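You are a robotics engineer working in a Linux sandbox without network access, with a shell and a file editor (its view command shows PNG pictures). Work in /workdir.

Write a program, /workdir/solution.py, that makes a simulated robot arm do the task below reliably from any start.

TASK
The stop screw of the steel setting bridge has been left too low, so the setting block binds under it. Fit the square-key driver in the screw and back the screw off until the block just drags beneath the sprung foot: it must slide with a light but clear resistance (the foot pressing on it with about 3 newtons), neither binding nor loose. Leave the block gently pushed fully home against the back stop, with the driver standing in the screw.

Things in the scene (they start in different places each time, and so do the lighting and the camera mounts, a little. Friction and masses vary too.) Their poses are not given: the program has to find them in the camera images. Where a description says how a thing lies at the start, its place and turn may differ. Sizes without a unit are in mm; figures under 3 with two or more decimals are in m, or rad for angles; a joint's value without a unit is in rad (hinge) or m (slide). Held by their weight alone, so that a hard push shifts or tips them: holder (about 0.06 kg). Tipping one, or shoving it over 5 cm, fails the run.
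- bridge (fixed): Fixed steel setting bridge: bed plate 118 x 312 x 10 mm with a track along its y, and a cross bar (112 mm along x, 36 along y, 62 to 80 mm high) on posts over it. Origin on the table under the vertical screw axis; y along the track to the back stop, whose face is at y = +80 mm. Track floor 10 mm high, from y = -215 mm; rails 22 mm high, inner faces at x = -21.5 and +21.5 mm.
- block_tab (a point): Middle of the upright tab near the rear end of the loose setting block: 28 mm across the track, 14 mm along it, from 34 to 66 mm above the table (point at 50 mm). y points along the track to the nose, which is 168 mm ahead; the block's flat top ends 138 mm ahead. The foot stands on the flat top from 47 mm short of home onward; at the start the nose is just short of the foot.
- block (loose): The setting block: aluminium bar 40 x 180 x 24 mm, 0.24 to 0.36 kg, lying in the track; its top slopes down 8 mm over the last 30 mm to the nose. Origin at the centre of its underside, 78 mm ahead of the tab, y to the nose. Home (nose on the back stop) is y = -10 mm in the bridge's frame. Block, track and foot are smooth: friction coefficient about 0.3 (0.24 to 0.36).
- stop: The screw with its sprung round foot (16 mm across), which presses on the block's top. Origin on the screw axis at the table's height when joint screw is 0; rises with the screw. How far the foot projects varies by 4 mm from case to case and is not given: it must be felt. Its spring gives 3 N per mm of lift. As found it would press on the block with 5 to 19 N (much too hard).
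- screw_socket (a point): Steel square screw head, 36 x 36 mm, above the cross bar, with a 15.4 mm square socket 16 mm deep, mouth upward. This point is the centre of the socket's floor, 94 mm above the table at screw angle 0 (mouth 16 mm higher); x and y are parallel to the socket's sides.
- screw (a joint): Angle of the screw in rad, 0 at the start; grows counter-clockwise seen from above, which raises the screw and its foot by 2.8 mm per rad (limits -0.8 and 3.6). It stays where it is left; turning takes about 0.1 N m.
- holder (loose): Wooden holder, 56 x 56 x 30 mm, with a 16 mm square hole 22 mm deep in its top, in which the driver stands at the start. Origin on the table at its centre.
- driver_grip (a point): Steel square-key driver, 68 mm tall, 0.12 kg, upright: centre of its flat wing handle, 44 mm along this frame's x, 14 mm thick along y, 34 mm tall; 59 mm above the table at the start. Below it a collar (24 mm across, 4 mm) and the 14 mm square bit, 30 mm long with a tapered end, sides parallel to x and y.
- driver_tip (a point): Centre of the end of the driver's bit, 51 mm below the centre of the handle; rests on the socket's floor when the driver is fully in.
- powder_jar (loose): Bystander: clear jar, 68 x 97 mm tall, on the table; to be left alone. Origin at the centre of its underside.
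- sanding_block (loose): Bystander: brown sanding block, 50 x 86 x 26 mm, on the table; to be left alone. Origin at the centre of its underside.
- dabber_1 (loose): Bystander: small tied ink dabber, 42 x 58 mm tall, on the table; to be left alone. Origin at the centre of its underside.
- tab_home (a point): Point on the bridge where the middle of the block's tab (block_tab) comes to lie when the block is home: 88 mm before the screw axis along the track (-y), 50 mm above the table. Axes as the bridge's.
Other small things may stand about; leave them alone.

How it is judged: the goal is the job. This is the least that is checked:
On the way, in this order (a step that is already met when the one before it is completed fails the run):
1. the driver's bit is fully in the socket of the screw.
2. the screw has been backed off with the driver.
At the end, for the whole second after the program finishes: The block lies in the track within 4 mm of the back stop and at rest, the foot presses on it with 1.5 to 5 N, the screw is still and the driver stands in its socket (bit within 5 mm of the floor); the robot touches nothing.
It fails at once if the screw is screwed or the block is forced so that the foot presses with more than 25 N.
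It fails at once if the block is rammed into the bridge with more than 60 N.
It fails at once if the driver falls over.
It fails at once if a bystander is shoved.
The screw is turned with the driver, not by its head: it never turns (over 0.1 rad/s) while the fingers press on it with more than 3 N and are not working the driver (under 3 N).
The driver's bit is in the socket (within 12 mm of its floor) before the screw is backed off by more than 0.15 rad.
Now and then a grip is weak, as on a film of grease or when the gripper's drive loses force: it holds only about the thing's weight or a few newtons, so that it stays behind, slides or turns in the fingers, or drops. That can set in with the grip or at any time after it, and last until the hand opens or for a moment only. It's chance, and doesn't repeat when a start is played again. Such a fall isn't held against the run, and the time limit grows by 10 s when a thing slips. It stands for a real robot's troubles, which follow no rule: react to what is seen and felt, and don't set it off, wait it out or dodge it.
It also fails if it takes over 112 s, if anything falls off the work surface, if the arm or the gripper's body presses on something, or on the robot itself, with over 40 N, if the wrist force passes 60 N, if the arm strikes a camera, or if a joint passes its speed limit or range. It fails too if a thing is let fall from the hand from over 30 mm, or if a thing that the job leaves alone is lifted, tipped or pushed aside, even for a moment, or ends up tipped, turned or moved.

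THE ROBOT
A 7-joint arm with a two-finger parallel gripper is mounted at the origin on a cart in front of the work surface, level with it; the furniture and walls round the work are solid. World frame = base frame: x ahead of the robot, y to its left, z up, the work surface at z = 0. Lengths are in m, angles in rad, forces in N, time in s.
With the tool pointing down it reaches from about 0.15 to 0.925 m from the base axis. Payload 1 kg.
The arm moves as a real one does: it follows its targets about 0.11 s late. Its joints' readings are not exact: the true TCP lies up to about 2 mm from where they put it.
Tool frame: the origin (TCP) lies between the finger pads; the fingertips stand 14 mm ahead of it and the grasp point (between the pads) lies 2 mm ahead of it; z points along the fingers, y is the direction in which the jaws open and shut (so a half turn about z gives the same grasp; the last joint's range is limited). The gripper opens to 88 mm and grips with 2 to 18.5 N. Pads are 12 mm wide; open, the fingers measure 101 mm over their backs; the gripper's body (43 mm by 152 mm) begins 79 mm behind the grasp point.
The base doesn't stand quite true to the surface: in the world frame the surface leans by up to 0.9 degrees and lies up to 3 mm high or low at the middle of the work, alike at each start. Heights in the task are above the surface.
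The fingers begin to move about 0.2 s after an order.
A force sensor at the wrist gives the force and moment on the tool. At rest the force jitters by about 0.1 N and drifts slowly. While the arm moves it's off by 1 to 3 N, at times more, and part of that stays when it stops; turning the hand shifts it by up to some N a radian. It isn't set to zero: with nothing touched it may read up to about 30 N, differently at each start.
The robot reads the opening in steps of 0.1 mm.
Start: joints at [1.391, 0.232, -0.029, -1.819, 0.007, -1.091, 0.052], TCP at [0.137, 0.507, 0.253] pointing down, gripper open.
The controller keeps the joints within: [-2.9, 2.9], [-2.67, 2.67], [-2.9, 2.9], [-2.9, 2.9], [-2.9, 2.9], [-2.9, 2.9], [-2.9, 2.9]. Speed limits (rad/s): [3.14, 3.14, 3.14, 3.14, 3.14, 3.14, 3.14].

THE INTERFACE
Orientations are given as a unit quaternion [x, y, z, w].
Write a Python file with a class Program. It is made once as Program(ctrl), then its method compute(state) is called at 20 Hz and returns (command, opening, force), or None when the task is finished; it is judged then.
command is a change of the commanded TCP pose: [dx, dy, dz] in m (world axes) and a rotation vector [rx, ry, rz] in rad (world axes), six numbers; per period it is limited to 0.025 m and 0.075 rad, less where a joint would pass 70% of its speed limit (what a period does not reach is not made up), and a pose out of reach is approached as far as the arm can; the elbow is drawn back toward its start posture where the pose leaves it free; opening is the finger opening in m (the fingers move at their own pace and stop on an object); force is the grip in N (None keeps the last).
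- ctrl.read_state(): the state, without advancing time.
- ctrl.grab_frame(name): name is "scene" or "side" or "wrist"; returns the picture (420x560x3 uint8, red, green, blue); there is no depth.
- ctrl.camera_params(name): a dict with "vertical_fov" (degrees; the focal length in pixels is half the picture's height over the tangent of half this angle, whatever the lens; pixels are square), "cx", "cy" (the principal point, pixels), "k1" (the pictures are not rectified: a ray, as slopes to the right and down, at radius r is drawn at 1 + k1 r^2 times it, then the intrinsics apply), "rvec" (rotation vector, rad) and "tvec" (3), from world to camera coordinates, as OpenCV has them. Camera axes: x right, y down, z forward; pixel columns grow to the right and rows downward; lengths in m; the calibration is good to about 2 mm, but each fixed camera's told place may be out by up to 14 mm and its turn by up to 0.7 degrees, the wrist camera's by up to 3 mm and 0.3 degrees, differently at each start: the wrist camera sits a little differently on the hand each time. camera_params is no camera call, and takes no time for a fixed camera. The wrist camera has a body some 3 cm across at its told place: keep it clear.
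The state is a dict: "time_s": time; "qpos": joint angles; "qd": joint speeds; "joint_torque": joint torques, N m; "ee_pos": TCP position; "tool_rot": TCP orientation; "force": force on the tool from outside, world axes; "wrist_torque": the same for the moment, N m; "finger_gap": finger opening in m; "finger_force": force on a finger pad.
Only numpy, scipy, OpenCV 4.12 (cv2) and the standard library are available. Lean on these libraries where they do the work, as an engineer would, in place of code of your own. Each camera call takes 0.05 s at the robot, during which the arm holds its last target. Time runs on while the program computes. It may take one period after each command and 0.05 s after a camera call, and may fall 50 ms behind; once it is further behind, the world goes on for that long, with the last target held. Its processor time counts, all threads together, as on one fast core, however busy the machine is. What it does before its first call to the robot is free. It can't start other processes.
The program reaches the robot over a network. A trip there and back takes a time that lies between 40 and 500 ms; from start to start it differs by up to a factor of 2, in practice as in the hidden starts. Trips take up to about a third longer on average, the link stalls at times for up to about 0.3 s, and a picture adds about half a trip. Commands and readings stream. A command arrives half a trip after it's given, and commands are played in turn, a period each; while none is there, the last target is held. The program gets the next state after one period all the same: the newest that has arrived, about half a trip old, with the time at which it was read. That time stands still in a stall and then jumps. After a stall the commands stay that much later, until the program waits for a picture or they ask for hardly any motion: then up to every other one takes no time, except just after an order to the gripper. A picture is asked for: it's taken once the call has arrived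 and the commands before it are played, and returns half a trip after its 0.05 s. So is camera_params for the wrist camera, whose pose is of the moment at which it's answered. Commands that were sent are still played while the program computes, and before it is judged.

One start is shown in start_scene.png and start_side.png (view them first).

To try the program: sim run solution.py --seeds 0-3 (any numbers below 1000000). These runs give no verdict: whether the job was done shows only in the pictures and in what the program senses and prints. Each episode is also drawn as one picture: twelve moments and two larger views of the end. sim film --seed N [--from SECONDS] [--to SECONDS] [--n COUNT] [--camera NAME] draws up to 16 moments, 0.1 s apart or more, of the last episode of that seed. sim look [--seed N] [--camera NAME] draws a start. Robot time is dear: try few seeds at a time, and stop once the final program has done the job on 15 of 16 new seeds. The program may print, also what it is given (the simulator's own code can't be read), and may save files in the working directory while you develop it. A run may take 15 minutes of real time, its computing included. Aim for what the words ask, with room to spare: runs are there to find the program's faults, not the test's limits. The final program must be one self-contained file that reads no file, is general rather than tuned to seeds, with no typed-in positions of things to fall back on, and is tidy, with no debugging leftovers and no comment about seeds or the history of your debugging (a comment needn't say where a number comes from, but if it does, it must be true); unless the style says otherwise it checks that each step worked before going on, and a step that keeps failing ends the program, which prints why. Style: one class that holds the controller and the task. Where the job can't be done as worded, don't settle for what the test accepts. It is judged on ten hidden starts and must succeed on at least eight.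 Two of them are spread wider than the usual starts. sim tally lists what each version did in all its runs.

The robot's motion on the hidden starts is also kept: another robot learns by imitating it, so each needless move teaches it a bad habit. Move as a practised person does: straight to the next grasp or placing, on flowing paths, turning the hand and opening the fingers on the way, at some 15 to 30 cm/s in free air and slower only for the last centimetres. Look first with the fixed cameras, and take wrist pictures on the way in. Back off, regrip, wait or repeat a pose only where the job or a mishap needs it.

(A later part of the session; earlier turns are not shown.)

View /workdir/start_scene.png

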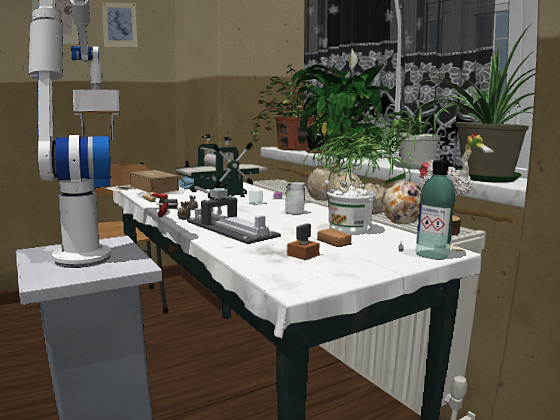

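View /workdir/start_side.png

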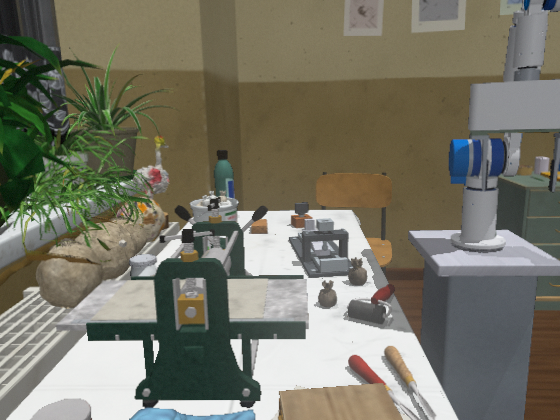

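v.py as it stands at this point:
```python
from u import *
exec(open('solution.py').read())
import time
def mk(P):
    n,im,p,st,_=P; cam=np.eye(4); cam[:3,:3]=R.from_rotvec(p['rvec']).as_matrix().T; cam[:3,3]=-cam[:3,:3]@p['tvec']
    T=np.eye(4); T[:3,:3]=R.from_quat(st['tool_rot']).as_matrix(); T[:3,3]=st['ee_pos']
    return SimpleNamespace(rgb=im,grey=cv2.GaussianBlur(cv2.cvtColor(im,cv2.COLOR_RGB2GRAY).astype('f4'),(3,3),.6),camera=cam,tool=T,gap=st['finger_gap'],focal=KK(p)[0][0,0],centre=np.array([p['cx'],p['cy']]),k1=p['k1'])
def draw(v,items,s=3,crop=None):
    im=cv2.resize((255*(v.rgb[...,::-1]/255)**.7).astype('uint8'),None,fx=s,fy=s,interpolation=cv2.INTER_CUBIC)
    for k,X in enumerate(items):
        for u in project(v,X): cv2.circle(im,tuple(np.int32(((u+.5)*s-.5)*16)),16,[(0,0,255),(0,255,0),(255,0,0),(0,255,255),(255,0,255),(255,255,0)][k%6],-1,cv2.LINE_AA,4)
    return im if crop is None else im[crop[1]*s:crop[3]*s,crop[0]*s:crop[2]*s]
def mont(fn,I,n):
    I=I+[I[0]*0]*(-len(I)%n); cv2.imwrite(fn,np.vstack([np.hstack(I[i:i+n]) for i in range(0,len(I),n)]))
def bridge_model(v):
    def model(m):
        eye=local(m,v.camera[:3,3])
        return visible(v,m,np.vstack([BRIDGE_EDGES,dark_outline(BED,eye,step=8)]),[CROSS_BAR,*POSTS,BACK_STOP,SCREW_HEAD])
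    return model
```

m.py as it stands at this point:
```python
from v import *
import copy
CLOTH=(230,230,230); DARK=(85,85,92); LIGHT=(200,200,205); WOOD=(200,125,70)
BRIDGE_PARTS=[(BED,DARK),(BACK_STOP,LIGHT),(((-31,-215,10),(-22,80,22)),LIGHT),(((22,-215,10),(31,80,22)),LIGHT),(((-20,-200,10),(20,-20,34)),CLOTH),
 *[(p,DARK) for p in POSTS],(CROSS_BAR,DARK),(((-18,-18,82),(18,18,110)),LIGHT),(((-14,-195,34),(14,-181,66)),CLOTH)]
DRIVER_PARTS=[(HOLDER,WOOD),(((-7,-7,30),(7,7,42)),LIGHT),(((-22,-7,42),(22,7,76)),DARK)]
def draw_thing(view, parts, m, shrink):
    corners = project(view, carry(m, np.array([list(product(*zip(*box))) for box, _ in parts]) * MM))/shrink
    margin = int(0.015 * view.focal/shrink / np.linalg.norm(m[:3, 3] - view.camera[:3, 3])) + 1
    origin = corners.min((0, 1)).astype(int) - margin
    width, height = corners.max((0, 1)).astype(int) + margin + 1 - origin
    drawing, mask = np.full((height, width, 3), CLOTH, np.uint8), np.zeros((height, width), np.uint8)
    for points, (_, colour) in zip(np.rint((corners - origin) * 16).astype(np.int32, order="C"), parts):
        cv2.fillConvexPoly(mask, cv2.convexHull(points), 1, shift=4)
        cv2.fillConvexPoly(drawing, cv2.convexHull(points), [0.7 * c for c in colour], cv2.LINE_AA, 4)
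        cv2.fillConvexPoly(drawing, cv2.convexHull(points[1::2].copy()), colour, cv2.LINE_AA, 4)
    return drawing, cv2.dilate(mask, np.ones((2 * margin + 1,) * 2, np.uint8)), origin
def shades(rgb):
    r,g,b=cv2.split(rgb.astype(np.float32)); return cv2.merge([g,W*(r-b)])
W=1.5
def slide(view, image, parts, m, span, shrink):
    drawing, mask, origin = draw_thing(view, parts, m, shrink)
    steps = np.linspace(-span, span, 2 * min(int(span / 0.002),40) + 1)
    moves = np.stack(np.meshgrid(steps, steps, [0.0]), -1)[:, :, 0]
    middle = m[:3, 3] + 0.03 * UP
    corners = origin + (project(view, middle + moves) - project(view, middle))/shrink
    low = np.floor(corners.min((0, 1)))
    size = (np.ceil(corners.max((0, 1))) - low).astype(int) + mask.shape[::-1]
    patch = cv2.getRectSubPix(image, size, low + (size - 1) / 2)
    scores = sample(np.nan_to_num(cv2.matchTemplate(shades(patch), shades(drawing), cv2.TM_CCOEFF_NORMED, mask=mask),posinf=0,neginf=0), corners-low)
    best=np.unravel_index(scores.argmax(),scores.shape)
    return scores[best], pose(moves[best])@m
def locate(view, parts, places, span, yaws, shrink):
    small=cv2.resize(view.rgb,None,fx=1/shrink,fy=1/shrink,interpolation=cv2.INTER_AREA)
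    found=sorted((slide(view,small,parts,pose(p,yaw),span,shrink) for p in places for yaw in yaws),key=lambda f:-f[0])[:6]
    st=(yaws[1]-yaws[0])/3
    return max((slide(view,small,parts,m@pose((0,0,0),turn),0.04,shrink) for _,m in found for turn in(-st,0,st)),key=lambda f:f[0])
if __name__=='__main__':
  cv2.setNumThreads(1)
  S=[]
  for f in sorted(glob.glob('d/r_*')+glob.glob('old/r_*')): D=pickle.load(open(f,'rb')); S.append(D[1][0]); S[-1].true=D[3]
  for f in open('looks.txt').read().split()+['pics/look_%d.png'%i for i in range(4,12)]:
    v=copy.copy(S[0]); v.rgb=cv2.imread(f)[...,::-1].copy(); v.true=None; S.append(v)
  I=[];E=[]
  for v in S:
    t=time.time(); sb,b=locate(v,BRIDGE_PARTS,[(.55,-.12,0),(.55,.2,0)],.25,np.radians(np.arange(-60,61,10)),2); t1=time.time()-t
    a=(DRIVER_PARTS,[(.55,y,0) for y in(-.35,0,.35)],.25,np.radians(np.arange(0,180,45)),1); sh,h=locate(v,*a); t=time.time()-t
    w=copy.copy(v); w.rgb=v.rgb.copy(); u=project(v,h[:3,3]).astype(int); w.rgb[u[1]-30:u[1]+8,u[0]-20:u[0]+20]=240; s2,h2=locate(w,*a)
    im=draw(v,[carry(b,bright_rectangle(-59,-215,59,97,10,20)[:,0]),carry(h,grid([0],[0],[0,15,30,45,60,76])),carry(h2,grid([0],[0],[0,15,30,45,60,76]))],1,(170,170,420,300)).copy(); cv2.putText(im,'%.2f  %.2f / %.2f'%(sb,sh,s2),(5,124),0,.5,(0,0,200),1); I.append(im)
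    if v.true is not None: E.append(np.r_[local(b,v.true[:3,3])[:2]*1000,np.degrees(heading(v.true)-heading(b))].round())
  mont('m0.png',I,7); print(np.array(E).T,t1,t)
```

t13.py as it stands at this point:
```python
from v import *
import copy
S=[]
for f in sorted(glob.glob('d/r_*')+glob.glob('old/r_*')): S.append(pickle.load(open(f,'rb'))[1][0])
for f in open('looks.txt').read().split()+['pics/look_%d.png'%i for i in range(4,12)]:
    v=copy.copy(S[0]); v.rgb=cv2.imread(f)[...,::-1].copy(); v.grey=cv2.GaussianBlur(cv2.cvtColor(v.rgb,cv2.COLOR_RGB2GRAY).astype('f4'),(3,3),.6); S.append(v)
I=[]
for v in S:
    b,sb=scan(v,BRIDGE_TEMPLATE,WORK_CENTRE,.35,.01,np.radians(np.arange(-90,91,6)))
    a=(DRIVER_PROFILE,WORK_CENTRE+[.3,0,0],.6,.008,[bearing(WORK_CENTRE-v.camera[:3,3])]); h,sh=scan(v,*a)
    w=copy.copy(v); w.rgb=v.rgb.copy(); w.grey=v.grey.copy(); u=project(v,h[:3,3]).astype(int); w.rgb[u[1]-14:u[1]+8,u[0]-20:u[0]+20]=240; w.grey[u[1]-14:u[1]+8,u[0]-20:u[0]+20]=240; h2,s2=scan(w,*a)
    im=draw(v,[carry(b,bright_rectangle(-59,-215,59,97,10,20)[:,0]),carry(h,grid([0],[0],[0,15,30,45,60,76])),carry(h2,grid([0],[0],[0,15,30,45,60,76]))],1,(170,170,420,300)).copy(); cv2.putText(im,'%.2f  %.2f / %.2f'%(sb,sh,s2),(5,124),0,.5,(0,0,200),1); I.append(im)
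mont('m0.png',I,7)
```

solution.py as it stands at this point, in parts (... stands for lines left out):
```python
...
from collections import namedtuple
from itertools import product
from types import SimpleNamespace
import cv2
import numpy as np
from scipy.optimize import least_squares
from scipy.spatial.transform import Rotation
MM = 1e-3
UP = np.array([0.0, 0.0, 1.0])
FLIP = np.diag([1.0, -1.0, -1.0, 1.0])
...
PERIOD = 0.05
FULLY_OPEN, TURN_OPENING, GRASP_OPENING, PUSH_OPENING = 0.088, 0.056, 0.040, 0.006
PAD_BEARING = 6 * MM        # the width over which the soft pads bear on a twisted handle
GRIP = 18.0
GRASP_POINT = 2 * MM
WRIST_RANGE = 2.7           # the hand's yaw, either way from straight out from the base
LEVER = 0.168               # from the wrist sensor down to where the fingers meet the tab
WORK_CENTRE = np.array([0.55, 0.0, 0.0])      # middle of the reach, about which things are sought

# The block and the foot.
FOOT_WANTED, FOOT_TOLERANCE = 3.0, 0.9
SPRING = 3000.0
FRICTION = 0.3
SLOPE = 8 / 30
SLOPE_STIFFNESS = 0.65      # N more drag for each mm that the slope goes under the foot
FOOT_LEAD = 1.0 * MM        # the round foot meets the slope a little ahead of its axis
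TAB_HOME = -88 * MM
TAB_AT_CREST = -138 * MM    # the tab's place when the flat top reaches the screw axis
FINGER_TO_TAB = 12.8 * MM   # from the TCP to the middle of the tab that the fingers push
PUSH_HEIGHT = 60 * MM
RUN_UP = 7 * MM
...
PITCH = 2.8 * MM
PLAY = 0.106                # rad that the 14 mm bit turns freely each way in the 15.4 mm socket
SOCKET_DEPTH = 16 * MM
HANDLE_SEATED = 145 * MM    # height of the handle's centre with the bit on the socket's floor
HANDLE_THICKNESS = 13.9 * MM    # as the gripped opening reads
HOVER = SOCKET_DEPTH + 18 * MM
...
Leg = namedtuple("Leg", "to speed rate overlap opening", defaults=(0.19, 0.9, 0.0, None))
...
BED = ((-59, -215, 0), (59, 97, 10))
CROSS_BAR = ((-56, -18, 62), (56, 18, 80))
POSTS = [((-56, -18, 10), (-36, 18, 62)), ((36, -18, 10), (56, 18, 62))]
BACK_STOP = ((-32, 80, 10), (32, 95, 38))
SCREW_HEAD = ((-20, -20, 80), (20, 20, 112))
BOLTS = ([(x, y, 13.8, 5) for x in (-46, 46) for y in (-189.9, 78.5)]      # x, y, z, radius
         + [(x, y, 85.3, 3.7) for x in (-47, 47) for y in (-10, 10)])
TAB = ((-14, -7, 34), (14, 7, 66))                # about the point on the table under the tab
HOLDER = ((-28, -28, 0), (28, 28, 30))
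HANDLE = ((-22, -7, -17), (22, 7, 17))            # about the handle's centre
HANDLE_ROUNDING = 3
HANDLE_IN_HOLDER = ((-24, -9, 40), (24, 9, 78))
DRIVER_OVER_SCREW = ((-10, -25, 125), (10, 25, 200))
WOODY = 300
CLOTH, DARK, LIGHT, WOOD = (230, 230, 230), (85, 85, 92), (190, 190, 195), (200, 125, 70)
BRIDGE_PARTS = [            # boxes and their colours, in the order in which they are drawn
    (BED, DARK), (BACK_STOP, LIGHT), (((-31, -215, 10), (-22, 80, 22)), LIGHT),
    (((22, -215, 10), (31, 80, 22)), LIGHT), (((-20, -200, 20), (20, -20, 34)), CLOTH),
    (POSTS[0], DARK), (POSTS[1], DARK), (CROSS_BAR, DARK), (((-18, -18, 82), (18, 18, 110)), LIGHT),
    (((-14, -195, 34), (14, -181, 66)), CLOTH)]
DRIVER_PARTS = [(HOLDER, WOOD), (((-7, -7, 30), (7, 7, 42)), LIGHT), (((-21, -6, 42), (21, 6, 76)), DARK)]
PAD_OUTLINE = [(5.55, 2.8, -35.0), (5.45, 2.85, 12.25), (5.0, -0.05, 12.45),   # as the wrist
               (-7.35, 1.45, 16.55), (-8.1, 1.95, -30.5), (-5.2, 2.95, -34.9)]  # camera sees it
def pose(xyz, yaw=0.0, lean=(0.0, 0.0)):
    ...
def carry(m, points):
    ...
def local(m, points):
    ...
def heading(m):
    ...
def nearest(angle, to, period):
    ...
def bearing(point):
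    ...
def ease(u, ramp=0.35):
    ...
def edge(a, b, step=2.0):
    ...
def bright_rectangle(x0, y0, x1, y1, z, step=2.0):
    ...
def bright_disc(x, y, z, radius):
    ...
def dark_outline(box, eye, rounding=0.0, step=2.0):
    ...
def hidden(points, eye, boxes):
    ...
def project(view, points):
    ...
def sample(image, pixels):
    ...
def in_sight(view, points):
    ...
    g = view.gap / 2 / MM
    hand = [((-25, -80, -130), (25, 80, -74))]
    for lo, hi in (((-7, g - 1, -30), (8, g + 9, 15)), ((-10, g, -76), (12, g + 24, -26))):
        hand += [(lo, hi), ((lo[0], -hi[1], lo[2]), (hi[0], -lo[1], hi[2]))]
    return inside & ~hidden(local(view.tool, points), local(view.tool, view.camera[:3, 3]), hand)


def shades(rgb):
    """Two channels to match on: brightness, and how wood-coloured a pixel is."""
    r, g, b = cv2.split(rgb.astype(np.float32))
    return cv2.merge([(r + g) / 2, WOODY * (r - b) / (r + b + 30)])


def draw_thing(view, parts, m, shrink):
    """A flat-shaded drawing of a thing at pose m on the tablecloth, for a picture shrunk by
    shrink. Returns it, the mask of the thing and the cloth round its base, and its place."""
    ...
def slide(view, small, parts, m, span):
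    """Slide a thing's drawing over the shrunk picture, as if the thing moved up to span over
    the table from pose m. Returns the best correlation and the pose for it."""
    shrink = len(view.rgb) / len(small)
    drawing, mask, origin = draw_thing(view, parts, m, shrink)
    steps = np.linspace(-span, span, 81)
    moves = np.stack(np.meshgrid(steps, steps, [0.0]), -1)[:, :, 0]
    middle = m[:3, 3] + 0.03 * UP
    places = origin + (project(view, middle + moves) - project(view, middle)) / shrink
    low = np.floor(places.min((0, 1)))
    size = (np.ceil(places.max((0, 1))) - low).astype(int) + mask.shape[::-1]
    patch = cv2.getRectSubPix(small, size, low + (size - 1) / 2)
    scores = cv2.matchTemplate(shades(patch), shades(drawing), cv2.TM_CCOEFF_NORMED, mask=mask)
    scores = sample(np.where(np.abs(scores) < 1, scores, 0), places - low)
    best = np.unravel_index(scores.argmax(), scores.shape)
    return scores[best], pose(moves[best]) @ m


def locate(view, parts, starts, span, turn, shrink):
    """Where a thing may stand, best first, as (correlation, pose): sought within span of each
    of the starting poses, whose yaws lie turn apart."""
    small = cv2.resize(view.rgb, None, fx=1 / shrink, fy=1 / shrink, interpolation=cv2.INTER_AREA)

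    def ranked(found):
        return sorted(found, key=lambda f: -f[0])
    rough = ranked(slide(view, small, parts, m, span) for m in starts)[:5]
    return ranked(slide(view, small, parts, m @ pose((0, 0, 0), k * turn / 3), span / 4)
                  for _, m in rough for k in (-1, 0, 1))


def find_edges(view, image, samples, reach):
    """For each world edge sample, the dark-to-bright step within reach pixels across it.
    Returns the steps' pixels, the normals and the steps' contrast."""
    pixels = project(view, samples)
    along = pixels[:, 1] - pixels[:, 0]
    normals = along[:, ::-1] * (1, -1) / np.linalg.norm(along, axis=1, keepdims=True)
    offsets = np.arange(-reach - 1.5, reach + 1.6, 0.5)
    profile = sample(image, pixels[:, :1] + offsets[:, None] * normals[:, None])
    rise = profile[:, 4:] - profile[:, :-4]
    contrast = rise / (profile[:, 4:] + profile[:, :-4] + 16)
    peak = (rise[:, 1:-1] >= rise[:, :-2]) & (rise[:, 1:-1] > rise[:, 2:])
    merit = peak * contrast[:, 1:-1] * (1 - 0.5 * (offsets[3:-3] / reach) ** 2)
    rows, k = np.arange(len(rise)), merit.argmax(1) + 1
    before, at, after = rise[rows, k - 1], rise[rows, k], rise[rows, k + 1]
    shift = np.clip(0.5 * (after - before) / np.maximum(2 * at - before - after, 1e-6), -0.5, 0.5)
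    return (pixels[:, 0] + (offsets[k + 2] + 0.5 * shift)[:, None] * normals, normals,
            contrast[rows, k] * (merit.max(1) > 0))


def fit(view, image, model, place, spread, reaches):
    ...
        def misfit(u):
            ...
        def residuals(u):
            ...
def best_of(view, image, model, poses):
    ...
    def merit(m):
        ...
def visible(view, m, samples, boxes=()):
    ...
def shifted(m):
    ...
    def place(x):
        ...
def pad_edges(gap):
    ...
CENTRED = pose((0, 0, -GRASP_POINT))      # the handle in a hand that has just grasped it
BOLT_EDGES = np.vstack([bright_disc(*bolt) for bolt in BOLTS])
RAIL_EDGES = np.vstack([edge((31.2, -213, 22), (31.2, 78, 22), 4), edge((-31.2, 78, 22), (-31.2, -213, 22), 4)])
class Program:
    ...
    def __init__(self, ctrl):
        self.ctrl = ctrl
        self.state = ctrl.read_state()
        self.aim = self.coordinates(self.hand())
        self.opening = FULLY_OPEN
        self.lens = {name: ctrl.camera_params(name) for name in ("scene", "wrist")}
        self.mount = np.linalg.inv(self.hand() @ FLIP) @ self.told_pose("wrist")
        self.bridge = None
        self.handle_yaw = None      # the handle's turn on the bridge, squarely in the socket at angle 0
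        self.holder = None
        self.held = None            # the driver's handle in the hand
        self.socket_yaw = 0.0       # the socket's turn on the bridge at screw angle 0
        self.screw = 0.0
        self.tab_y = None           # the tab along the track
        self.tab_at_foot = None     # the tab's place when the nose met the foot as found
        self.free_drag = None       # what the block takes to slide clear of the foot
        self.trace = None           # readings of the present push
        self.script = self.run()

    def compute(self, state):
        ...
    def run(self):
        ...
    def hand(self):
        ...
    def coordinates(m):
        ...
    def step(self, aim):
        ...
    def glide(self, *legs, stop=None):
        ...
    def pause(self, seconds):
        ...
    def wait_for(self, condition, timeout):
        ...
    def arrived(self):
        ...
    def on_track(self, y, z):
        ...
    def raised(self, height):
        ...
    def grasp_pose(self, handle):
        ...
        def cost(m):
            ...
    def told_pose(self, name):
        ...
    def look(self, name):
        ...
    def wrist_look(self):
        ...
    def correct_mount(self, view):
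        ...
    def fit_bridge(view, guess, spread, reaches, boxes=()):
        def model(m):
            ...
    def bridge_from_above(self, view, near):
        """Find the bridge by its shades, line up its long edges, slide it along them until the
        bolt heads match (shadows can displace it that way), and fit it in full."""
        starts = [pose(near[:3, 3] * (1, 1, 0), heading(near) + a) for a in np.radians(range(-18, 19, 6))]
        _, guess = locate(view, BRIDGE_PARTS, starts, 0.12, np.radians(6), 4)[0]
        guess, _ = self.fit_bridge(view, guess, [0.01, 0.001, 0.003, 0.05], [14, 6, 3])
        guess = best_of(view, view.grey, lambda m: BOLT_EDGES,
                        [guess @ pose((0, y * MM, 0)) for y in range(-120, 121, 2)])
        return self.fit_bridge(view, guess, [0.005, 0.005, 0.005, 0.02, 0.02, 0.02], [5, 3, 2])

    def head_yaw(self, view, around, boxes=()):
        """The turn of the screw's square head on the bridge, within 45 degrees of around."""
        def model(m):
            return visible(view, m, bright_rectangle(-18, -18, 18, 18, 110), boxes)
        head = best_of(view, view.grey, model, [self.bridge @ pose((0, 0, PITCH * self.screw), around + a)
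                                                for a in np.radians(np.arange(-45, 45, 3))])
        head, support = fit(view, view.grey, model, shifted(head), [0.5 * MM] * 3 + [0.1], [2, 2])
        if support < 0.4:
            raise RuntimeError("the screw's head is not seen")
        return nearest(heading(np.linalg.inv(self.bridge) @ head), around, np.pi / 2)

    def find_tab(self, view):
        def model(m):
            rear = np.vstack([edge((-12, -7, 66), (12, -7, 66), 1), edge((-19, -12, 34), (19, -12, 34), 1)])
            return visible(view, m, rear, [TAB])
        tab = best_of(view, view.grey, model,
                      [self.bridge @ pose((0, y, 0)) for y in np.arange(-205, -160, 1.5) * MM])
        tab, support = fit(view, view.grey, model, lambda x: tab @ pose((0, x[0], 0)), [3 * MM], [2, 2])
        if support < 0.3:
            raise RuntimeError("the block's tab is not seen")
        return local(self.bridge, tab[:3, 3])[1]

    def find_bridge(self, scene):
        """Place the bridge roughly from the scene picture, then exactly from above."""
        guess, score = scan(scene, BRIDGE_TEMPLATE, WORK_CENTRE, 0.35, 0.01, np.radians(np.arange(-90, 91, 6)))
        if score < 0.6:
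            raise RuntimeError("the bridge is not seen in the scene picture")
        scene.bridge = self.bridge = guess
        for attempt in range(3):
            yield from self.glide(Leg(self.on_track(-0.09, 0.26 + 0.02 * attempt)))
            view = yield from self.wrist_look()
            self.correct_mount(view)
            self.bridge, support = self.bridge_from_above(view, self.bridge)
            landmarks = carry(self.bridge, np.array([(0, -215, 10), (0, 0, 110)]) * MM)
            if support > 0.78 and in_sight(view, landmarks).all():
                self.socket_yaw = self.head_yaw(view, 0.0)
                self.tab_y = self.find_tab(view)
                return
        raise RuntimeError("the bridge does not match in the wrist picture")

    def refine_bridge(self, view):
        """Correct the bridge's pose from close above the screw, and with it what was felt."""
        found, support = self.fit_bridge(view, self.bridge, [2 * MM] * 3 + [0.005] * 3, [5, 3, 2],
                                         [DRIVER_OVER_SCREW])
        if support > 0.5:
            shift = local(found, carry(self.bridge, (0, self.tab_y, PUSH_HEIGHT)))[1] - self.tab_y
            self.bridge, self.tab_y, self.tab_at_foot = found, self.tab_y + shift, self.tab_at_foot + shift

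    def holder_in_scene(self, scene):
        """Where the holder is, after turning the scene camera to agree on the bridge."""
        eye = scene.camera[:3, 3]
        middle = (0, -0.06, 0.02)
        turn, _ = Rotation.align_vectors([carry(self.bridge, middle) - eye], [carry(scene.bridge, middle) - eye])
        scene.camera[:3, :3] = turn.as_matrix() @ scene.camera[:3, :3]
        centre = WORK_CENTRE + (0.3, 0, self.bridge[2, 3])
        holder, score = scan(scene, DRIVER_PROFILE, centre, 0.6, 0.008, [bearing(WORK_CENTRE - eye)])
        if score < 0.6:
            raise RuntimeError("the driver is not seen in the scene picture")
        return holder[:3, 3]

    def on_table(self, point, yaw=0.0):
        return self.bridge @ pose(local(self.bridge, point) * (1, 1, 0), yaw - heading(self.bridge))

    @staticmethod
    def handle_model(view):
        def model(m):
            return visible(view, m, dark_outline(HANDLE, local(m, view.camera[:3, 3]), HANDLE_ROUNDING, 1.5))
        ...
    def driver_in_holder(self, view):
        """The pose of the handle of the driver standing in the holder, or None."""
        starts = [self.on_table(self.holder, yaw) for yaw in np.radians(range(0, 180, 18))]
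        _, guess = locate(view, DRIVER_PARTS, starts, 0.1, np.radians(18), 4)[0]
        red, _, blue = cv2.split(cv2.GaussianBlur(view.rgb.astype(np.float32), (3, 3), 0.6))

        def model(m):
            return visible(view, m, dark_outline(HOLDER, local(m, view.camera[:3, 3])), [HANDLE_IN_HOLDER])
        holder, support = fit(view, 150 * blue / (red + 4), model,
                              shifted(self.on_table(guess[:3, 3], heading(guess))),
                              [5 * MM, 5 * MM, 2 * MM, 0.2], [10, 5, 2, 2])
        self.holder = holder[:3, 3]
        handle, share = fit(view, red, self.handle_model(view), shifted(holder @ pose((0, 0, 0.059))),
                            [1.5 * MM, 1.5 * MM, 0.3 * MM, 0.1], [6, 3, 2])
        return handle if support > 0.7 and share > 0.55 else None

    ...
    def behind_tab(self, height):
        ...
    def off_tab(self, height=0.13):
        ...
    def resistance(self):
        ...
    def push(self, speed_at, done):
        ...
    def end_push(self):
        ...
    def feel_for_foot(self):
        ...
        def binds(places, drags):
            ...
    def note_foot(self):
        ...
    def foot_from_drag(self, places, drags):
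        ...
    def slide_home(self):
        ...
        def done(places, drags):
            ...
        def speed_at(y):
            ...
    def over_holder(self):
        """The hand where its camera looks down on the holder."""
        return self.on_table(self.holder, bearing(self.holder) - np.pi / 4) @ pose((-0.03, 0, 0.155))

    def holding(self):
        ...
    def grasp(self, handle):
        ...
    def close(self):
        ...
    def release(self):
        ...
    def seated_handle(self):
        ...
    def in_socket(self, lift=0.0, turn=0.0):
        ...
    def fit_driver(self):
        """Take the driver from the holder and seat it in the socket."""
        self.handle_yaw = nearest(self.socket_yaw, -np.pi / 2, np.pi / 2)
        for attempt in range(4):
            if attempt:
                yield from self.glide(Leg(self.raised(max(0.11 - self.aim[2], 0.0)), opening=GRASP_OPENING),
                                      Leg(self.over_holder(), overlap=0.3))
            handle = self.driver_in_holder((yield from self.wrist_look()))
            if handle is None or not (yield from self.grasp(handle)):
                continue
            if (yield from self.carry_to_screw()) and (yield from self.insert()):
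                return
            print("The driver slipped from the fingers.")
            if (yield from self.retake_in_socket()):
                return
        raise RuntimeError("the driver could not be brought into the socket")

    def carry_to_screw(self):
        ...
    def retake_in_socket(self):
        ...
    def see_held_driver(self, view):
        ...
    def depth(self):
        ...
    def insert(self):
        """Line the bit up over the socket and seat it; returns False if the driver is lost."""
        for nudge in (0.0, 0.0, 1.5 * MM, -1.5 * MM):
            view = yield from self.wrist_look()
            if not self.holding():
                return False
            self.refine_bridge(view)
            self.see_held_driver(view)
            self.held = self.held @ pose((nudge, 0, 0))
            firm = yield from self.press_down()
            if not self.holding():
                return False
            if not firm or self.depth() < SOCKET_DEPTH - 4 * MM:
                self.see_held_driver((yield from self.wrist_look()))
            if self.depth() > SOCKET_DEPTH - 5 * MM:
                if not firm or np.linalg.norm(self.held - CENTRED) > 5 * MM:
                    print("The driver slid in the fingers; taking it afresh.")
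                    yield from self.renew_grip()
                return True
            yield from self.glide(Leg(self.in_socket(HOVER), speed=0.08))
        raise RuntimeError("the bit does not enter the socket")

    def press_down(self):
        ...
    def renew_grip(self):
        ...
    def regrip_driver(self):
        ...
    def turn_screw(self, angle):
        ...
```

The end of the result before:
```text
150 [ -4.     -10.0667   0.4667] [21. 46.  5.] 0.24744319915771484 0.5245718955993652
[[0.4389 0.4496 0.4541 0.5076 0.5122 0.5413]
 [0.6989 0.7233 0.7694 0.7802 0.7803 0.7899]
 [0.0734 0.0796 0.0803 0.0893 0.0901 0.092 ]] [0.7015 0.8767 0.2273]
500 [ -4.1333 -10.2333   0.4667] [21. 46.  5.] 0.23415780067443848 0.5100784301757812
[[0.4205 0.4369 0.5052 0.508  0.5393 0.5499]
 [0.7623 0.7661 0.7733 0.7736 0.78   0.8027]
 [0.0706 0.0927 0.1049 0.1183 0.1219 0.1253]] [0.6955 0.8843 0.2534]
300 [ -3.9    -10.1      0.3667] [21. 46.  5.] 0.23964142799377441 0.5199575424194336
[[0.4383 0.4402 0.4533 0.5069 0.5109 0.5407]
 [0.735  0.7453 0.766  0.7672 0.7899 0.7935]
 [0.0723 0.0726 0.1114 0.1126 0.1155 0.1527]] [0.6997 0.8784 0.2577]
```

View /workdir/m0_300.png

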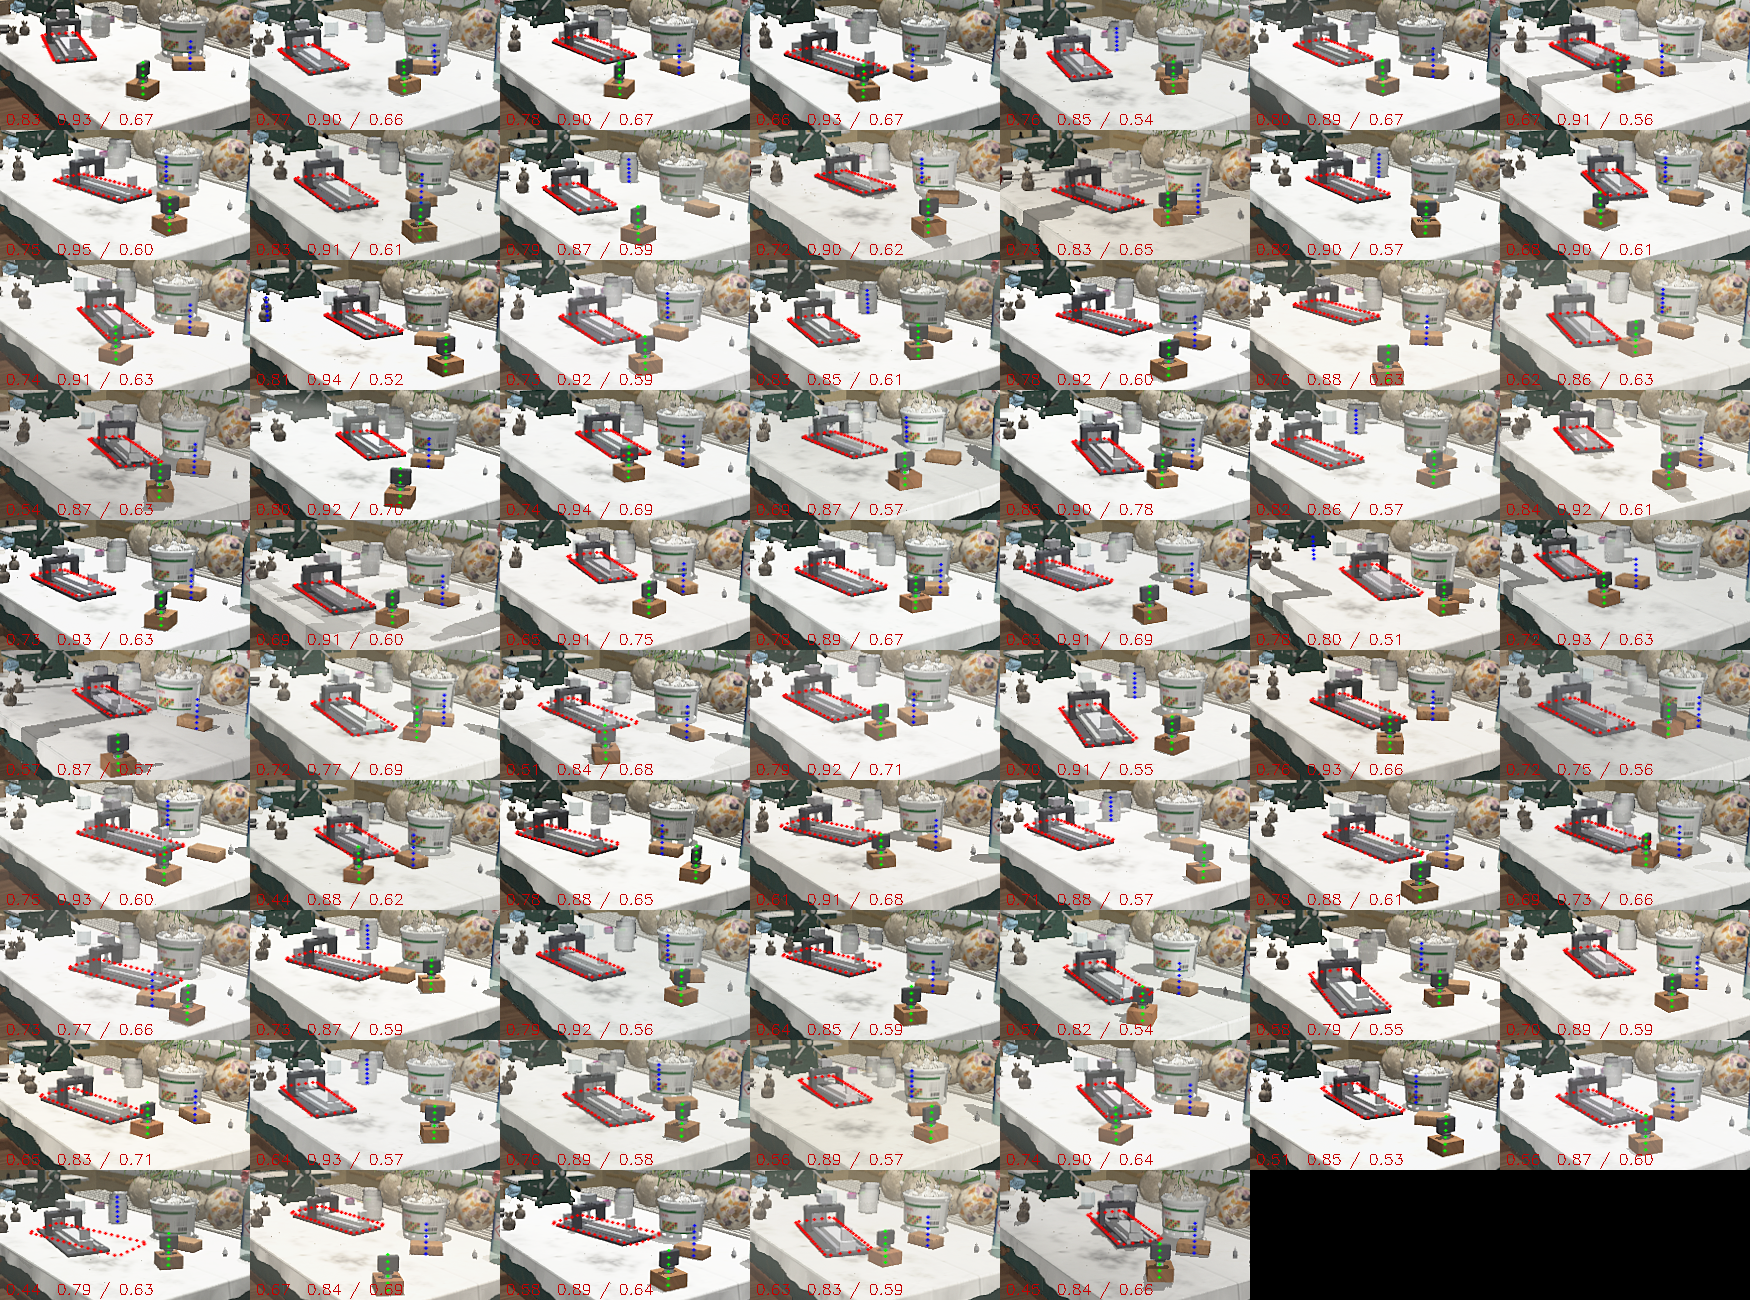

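```bash
cd /workdir; python - <<'E'
s=open('solution.py').read()
s=s.replace('''def shades(rgb):
    """Two channels to match on: brightness, and how wood-coloured a pixel is."""
    r, g, b = cv2.split(rgb.astype(np.float32))
    return cv2.merge([(r + g) / 2, WOODY * (r - b) / (r + b + 30)])''','''def shades(rgb, wooden):
    """What a thing is matched on: brightness and, if it has wood, how wood-coloured a pixel is."""
    r, g, b = cv2.split(rgb.astype(np.float32))
    return cv2.merge([(r + g) / 2] + [400 * (r - b) / (r + b + 30)] * wooden)''').replace("WOODY = 300\n","")
s=s.replace('''    scores = cv2.matchTemplate(shades(patch), shades(drawing), cv2''','''    wooden = any(colour == WOOD for _, colour in parts)
    scores = cv2.matchTemplate(shades(patch, wooden), shades(drawing, wooden), cv2''')
a=s.index("def locate("); b=s.index("def find_edges")
s=s[:a]+'''def locate(view, parts, places, span, yaws, shrink):
    """The best match for a thing standing within span of one of the places, at about one of
    the evenly spaced yaws. Returns the correlation and the pose."""
    small = cv2.resize(view.rgb, None, fx=1 / shrink, fy=1 / shrink, interpolation=cv2.INTER_AREA)
    poses, turn = [pose(place, yaw) for place in places for yaw in yaws], yaws[1] - yaws[0]
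    for keep in (5, 1, 1):
        found = sorted((slide(view, small, parts, m, span) for m in poses), key=lambda f: -f[0])
        span, turn = span / 3, turn / 2
        poses = [m @ pose((0, 0, 0), k * turn) for _, m in found[:keep] for k in (-1, 0, 1)]
    return found[0]


'''+s[b:]
s=s.replace('''        starts = [pose(near[:3, 3] * (1, 1, 0), heading(near) + a) for a in np.radians(range(-18, 19, 6))]
        _, guess = locate(view, BRIDGE_PARTS, starts, 0.12, np.radians(6), 4)[0]
''','''        _, guess = locate(view, BRIDGE_PARTS, [near[:3, 3] * (1, 1, 0)], 0.12,
                          heading(near) + np.radians(range(-24, 25, 8)), 4)
''').replace('''        starts = [self.on_table(self.holder, yaw) for yaw in np.radians(range(0, 180, 18))]
        _, guess = locate(view, DRIVER_PARTS, starts, 0.1, np.radians(18), 4)[0]
''','''        _, guess = locate(view, DRIVER_PARTS, [self.holder[:3, 3]], 0.12, np.radians(range(0, 180, 18)), 4)
''')
s=s.replace("        self.holder = holder[:3, 3]\n","        self.holder = holder\n")
s=s.replace("shifted(self.on_table(guess[:3, 3], heading(guess)))","shifted(self.on_table(guess))")
s=s.replace('''    def on_table(self, point, yaw=0.0):
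        return self.bridge @ pose(local(self.bridge, point) * (1, 1, 0), yaw - heading(self.bridge))''','''    def on_table(self, m):
        """The pose set down on the plane on which the bridge stands."""
        return self.bridge @ pose(local(self.bridge, m[:3, 3]) * (1, 1, 0), heading(m) - heading(self.bridge))''')
a=s.index("        guess, score = scan(scene, BRIDGE_T"); b=s.index("    def refine_bridge")
s=s[:a]+'''        score, self.bridge = locate(scene, BRIDGE_PARTS, WORK_AREA, 0.15, np.radians(range(-48, 49, 12)), 2)
        if score < 0.35:
            raise RuntimeError("the bridge is not seen in the scene picture")
        scene.bridge = self.bridge
        for attempt in range(3):
            yield from self.glide(Leg(self.on_track(-0.08, 0.25 + 0.02 * attempt)))
            view = yield from self.wrist_look()
            self.correct_mount(view)
            self.bridge, support = self.bridge_from_above(view, self.bridge)
            if support > 0.78 and in_sight(view, carry(self.bridge, [(0, -0.212, 0.034)])).all():
                self.tab_y = self.find_tab(view)
                return
        raise RuntimeError("the bridge does not match in the wrist picture")

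'''+s[b:]
a=s.index("        centre = WORK_CENTRE + (0.3"); b=s.index("    def on_table")
s=s[:a]+'''        score, holder = locate(scene, DRIVER_PARTS, WORK_AREA + self.bridge[2, 3] * UP, 0.15,
                               np.radians(range(0, 180, 60)), 1)
        if score < 0.55:
            raise RuntimeError("the driver is not seen in the scene picture")
        return self.on_table(holder)

'''+s[b:]
a=s.index("WORK_CENTRE = "); b=s.index("\n",a)
s=s[:a]+'''# The part of the reach in which things are sought, as the centres of 0.3 m squares.
WORK_AREA = np.array(list(product((0.40, 0.68), (-0.45, -0.17, 0.11, 0.39), [0.0])))'''+s[b:]
s=s.replace("return self.on_table(self.holder, bearing(self.holder) - np.pi / 4) @ pose((-0.03, 0, 0.155))","return self.grasp_pose(self.holder) @ pose((-0.03, 0, 0.145))")
# the socket's turn is measured from close by
a=s.index("    def head_yaw("); b=s.index("    def find_tab")
s=s[:a]+'''    def head_yaw(self, view):
        """The turn of the screw's square head on the bridge, within 45 degrees."""
        def model(m):
            return visible(view, m, bright_rectangle(-18, -18, 18, 18, 110))
        head = best_of(view, view.grey, model,
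                       [self.bridge @ pose((0, 0, 0), yaw) for yaw in np.radians(range(-45, 45, 3))])
        head, support = fit(view, view.grey, model, shifted(head), [0.5 * MM] * 3 + [0.1], [2, 2])
        if support < 0.3:
            raise RuntimeError("the screw's head is not seen")
        return heading(np.linalg.inv(self.bridge) @ head)

'''+s[b:]
s=s.replace("        self.handle_yaw = nearest(self.socket_yaw, -np.pi / 2, np.pi / 2)\n","")
s=s.replace("        self.socket_yaw = 0.0       # the socket's turn on the bridge at screw angle 0\n","").replace("        self.handle_yaw = None      # the handle's turn on the bridge, squarely in the socket at angle 0\n","        self.handle_yaw = -np.pi / 2    # on the bridge, with the bit square in the unturned screw\n")
s=s.replace('''            self.held = self.held @ pose((nudge, 0, 0))
''','''            self.held = self.held @ pose((nudge, 0, 0))
            self.handle_yaw = nearest(self.head_yaw(view), self.handle_yaw, np.pi / 2)
            if abs(self.coordinates(self.in_socket())[3] - self.aim[3]) > 0.05:
                yield from self.glide(Leg(self.in_socket(HOVER)))
''')
open('solution.py','w').write(s)
E
cat > m4.py <<'E'
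from v import *
import v as VV, copy
cv2.setNumThreads(1)
_f=VV.fit; SU=[]
def ff(*a):
    r=_f(*a); SU.append(round(float(r[1]),2)); return r
VV.fit=ff
S0=None
for f in sorted(glob.glob('d/r_*')+glob.glob('old/r_*')):
    L,V,T,b=pickle.load(open(f,'rb')); p=Program.__new__(Program); p.screw=0; SU.clear(); t=time.time(); S0=S0 or V[0]
    sb,g=locate(V[0],BRIDGE_PARTS,WORK_AREA,.15,np.radians(range(-48,49,12)),2); t1=time.time(); V[0].bridge=g
    p.bridge,su=p.bridge_from_above(V[1],g); t2=time.time(); s='%s %.2f err %s %.0f | %s'%(f[-8:-4],sb,(local(g,p.bridge[:3,3])[:2]*1000).round(),np.degrees(heading(g)-heading(p.bridge)),(local(b,p.bridge[:3,3])*1000).round())
    p.holder=h0=p.holder_in_scene(V[0]); t3=time.time(); W=[w for w in V[1:] if abs(w.gap-.04)<.002 and w.tool[2,3]<.17]
    if W:
        h=p.driver_in_holder(W[0]); t4=time.time()
        s+=' holder %s %.0f ok %s'%((local(h0,p.holder[:3,3])[:2]*1000).round(),np.degrees(nearest(heading(h0)-heading(p.holder),0,np.pi)),h is not None)
        hov=[w for w in V[2:] if abs(w.gap-.014)<.001]; p.bridge=b; s+=' head %.3f'%p.head_yaw(hov[0])
    print(s,SU)
print(np.diff([t,t1,t2,t3,t4]))
I=[];H=[]
for f in open('looks.txt').read().split()+['pics/look_%d.png'%i for i in range(4,12)]:
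    v=copy.copy(S0); v.rgb=cv2.imread(f)[...,::-1].copy()
    sb,b=locate(v,BRIDGE_PARTS,WORK_AREA,.15,np.radians(range(-48,49,12)),2); sh,h=locate(v,DRIVER_PARTS,WORK_AREA,.15,np.radians(range(0,180,60)),1)
    im=draw(v,[carry(b,bright_rectangle(-59,-215,59,97,10,20)[:,0]),carry(h,np.outer(np.arange(6)*.015,UP))],1,(170,170,420,300)).copy(); cv2.putText(im,'%.2f  %.2f'%(sb,sh),(5,124),0,.5,(0,0,200),1); I.append(im)
mont('m0.png',I,7)
E
OMP_NUM_THREADS=1 python m4.py
```

View /workdir/m0.png

```text
2224 0.76 err [-4. 10.] 1 | [-0. -0.  0.] holder [-9. -6.] 5 ok True head -0.006 [0.93, 0.98, 1.0, 0.85, 0.81]
2225 0.76 err [-2. -9.] -2 | [-1. -0.  0.] holder [11. 16.] -1 ok True head -0.002 [0.93, 0.99, 1.0, 0.97, 0.79]
2226 0.73 err [  3. -13.] -0 | [-1. -0.  0.] holder [-5. -5.] -7 ok True head -0.006 [0.98, 0.99, 1.0, 0.99, 0.84]
2228 0.71 err [-13.   2.] -0 | [-0. -0.  1.] holder [1. 4.] -2 ok True head -0.009 [0.98, 0.98, 1.0, 0.96, 0.67]
2259 0.78 err [ -9. -13.] 1 | [-1. -1.  0.] holder [-4. -1.] 6 ok True head -0.004 [0.97, 0.98, 1.0, 0.88, 0.75]
2262 0.69 err [ 22. -20.] 2 | [-1. -0. -0.] holder [-3. -3.] 4 ok True head -0.002 [0.98, 0.99, 1.0, 1.0, 0.66]
2265 0.73 err [ -3. -26.] 1 | [-0. -0.  0.] holder [-0.  1.] -3 ok True head -0.008 [0.98, 0.98, 1.0, 0.91, 0.81]
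2283 0.69 err [-10.  -8.] -2 | [-1. -1.  0.] holder [2. 9.] 1 ok True head -0.008 [0.99, 1.0, 1.0, 1.0, 0.77]
2291 0.85 err [ 5. 19.] -1 | [-2. 23. -1.] [0.95, 0.97]
2299 0.77 err [ -3. -12.] -0 | [-0. -0. -0.] holder [ 3. -2.] -4 ok True head -0.005 [0.93, 0.99, 1.0, 1.0, 0.75]
2308 0.74 err [ -9. -22.] -0 | [-1. -1.  0.] holder [1. 2.] -6 ok True head -0.010 [0.96, 0.98, 1.0, 0.99, 0.83]
2316 0.74 err [-8. -7.] 0 | [-1. -1. -0.] holder [ 2. -5.] 1 ok True head -0.006 [0.97, 0.99, 1.0, 1.0, 0.83]
1622 0.71 err [  4. -24.] 0 | [-0. -0.  1.] holder [2. 6.] -5 ok True head -0.003 [0.96, 0.97, 1.0, 0.96, 0.71]
1623 0.77 err [-8. -3.] -1 | [-1.  0.  0.] holder [-0. -6.] -1 ok True head -0.004 [0.92, 0.97, 1.0, 1.0, 0.85]
1624 0.77 err [-0. -3.] -1 | [-1.  0. -0.] holder [-4. -1.] 4 ok True head -0.010 [0.95, 0.99, 1.0, 0.95, 0.82]
1625 0.75 err [  9. -12.] 1 | [-0.  0.  0.] holder [-5. -4.] 6 ok True head -0.003 [0.96, 0.99, 1.0, 0.92, 0.83]
1747 0.77 err [-3. -5.] -2 | [-0. -0. -0.] holder [-2.  0.] -3 ok True head -0.005 [0.99, 1.0, 1.0, 1.0, 0.72]
1748 0.80 err [-10. -11.] -3 | [-1. -1.  0.] holder [ -6. -17.] -8 ok True head -0.005 [0.96, 0.99, 1.0, 0.89, 0.78]
1749 0.79 err [-6. -7.] -1 | [-0.  0. -0.] holder [5. 3.] 3 ok True head -0.000 [0.97, 1.0, 1.0, 0.93, 0.7]
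1750 0.82 err [ -9. -13.] -1 | [-0. -1.  0.] holder [-2. -8.] -5 ok True head -0.005 [0.98, 0.99, 1.0, 0.97, 0.82]
1782 0.68 err [-22. -46.] -0 | [ -3. -59.  -1.] [0.99, 1.0]
1790 0.68 err [-6.  9.] -2 | [-1. -1.  0.] holder [ 2. -3.] 1 ok True head -0.010 [0.91, 0.99, 1.0, 0.98, 0.81]
1798 0.74 err [-7.  7.] -1 | [-1. -1.  0.] holder [-0. -1.] 3 ok True head -0.003 [0.98, 0.99, 1.0, 0.98, 0.8]
1801 0.82 err [-3. -7.] -1 | [-1. -1.  0.] holder [-2. -3.] 4 ok True head -0.003 [0.93, 0.99, 1.0, 0.97, 0.69]
2041 0.74 err [ -8. -16.] -1 | [-1.  0.  0.] holder [0. 3.] -6 ok True head -0.004 [0.97, 0.96, 1.0, 0.89, 0.83]
2065 0.79 err [ -9. -21.] -1 | [-1. -0.  0.] holder [2. 5.] -3 ok True head -0.008 [0.91, 0.99, 1.0, 0.86, 0.81]
2087 0.80 err [-3.  5.] -3 | [-0. -0.  0.] holder [ 17. -17.] 85 ok True head -0.007 [0.97, 0.99, 1.0, 0.94, 0.83]
2109 0.77 err [ -4. -32.] 1 | [-1. -0.  0.] holder [2. 2.] 4 ok True head -0.004 [0.95, 0.99, 1.0, 0.98, 0.83]
2133 0.73 err [-6. -2.] -0 | [-1. -1. -1.] holder [10. -3.] 3 ok True head -0.008 [0.97, 0.99, 1.0, 0.99, 0.79]
2155 0.69 err [ -1. -12.] -2 | [ 0. -0.  0.] holder [12.  9.] 6 ok True head -0.004 [0.96, 0.97, 1.0, 0.97, 0.82]
[0.2958 0.1298 0.277  0.1623]
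```

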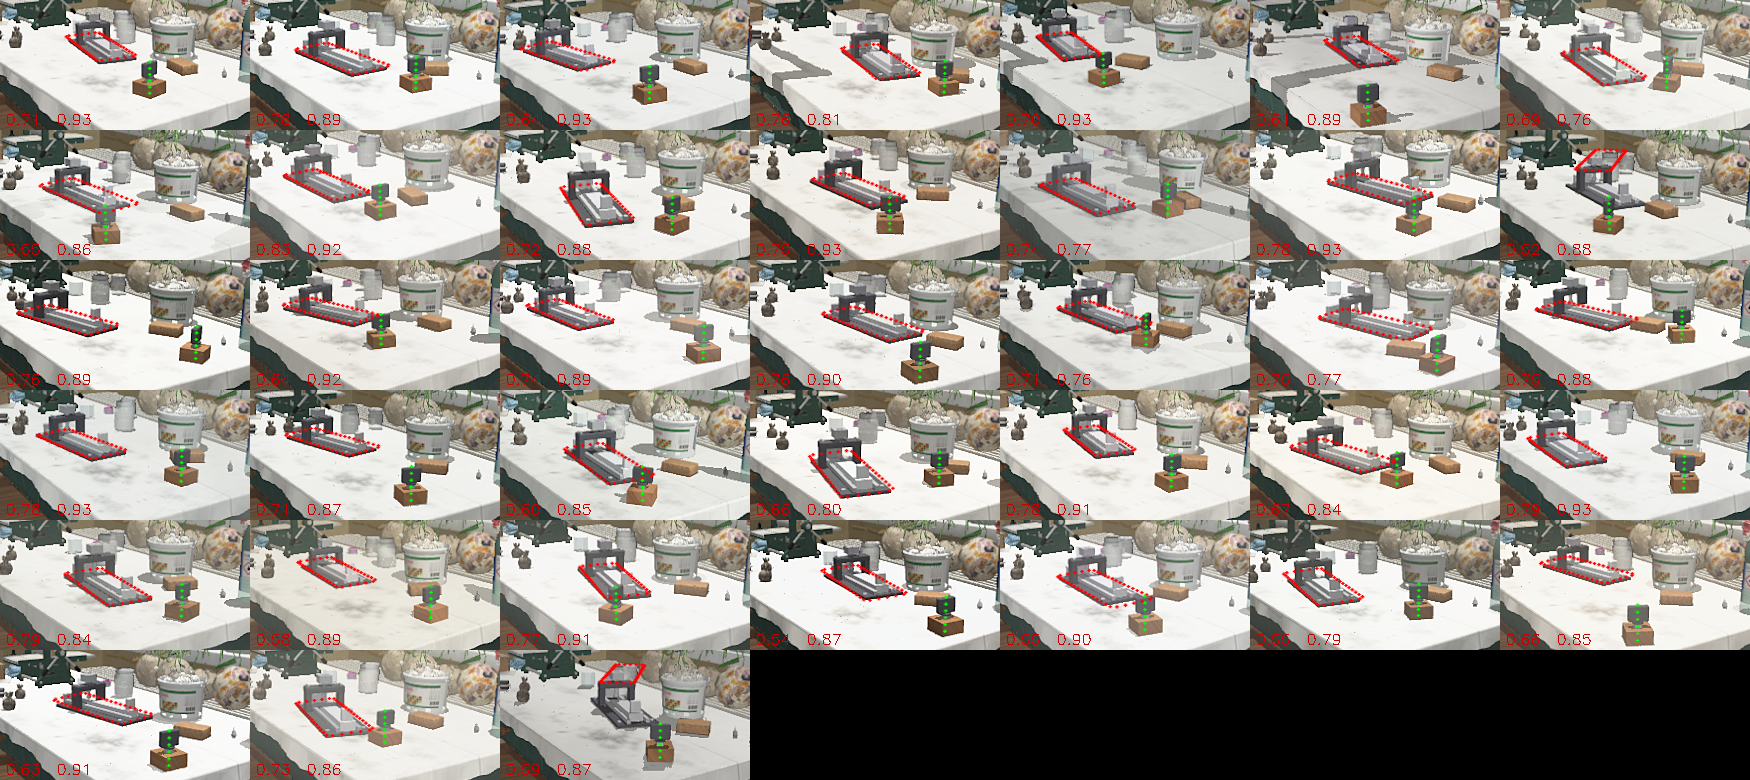

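```bash
cd /workdir; cat > m5.py <<'E'
import v as VV
from v import *
import copy,sys
cv2.setNumThreads(1)
S=[]
for f in sorted(glob.glob('d/r_*')+glob.glob('old/r_*')): D=pickle.load(open(f,'rb')); S.append(D[1][0])
for f in open('looks.txt').read().split()+['pics/look_%d.png'%i for i in range(4,12)]:
    v=copy.copy(S[0]); v.rgb=cv2.imread(f)[...,::-1].copy(); S.append(v)
Wd=float(sys.argv[1]); sh=float(sys.argv[2])
def shades(rgb,wooden):
    r,g,b=cv2.split(rgb.astype('f4')); return cv2.merge([(r+g)/2,Wd*(r-b)/(r+b+30)])
VV.shades=shades
M=[];FP=[]
for v in S:
    _,tr=locate(v,BRIDGE_PARTS,[(.53,.08,0)],.17,np.radians(range(-30,31,6)),2)
    small=cv2.resize(v.rgb,None,fx=1/sh,fy=1/sh,interpolation=cv2.INTER_AREA)
    F=[slide(v,small,BRIDGE_PARTS,pose(p,a),.15) for p in WORK_AREA for a in np.radians(range(-48,49,12))]
    F=[slide(v,small,BRIDGE_PARTS,m,.05) for _,m in sorted(F,key=lambda f:-f[0])[:20]]
    row=[]
    for pw,rmax in((0,9),(0,.82),(.5,.82)):
        G=[(s/np.linalg.norm(m[:3,3]-v.camera[:3,3])**pw*(np.linalg.norm(m[:2,3])<rmax),np.linalg.norm(m[:2,3]-tr[:2,3])<.1 and abs(heading(m)-heading(tr))<.35) for s,m in F]
        row.append(max([s for s,k in G if k]+[0])-max([s for s,k in G if not k]+[0]))
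    M.append(row); FP.append(tr[:2,3])
print(sys.argv[1:],'\n',np.sort(M,0)[:6].T,np.min(FP,0),np.max(FP,0))
E
for a in "0 2" "200 2" "0 1.4" "200 1.4"; do OMP_NUM_THREADS=1 python m5.py $a & done; wait
```

```text
['200', '2'] 
 [[-0.2124  0.0165  0.0255  0.0304  0.0325  0.0494]
 [-0.2124  0.0165  0.0255  0.0304  0.0325  0.0554]
 [-0.247   0.0225  0.03    0.043   0.0675  0.0739]] [ 0.4025 -0.0914] [0.6348 0.3147]
['0', '2'] 
 [[-0.2109 -0.0365 -0.0214 -0.0096  0.0277  0.0281]
 [-0.2109 -0.0365  0.016   0.0281  0.0286  0.0523]
 [-0.2458  0.0193  0.0226  0.025   0.0609  0.0643]] [ 0.4025 -0.0914] [0.6348 0.3147]
['0', '1.4'] 
 [[-0.2299 -0.0091  0.0093  0.0253  0.0465  0.0615]
 [-0.2299  0.0093  0.0253  0.0465  0.0628  0.0638]
 [-0.2596  0.0191  0.0258  0.0435  0.0687  0.0802]] [ 0.4025 -0.0914] [0.6348 0.3147]
['200', '1.4'] 
 [[-0.2323  0.0189  0.0296  0.0492  0.0654  0.0671]
 [-0.2323  0.0189  0.0296  0.0492  0.0654  0.0671]
 [-0.2614  0.0256  0.026   0.0619  0.0718  0.0803]] [ 0.4025 -0.0914] [0.6348 0.3147]
```

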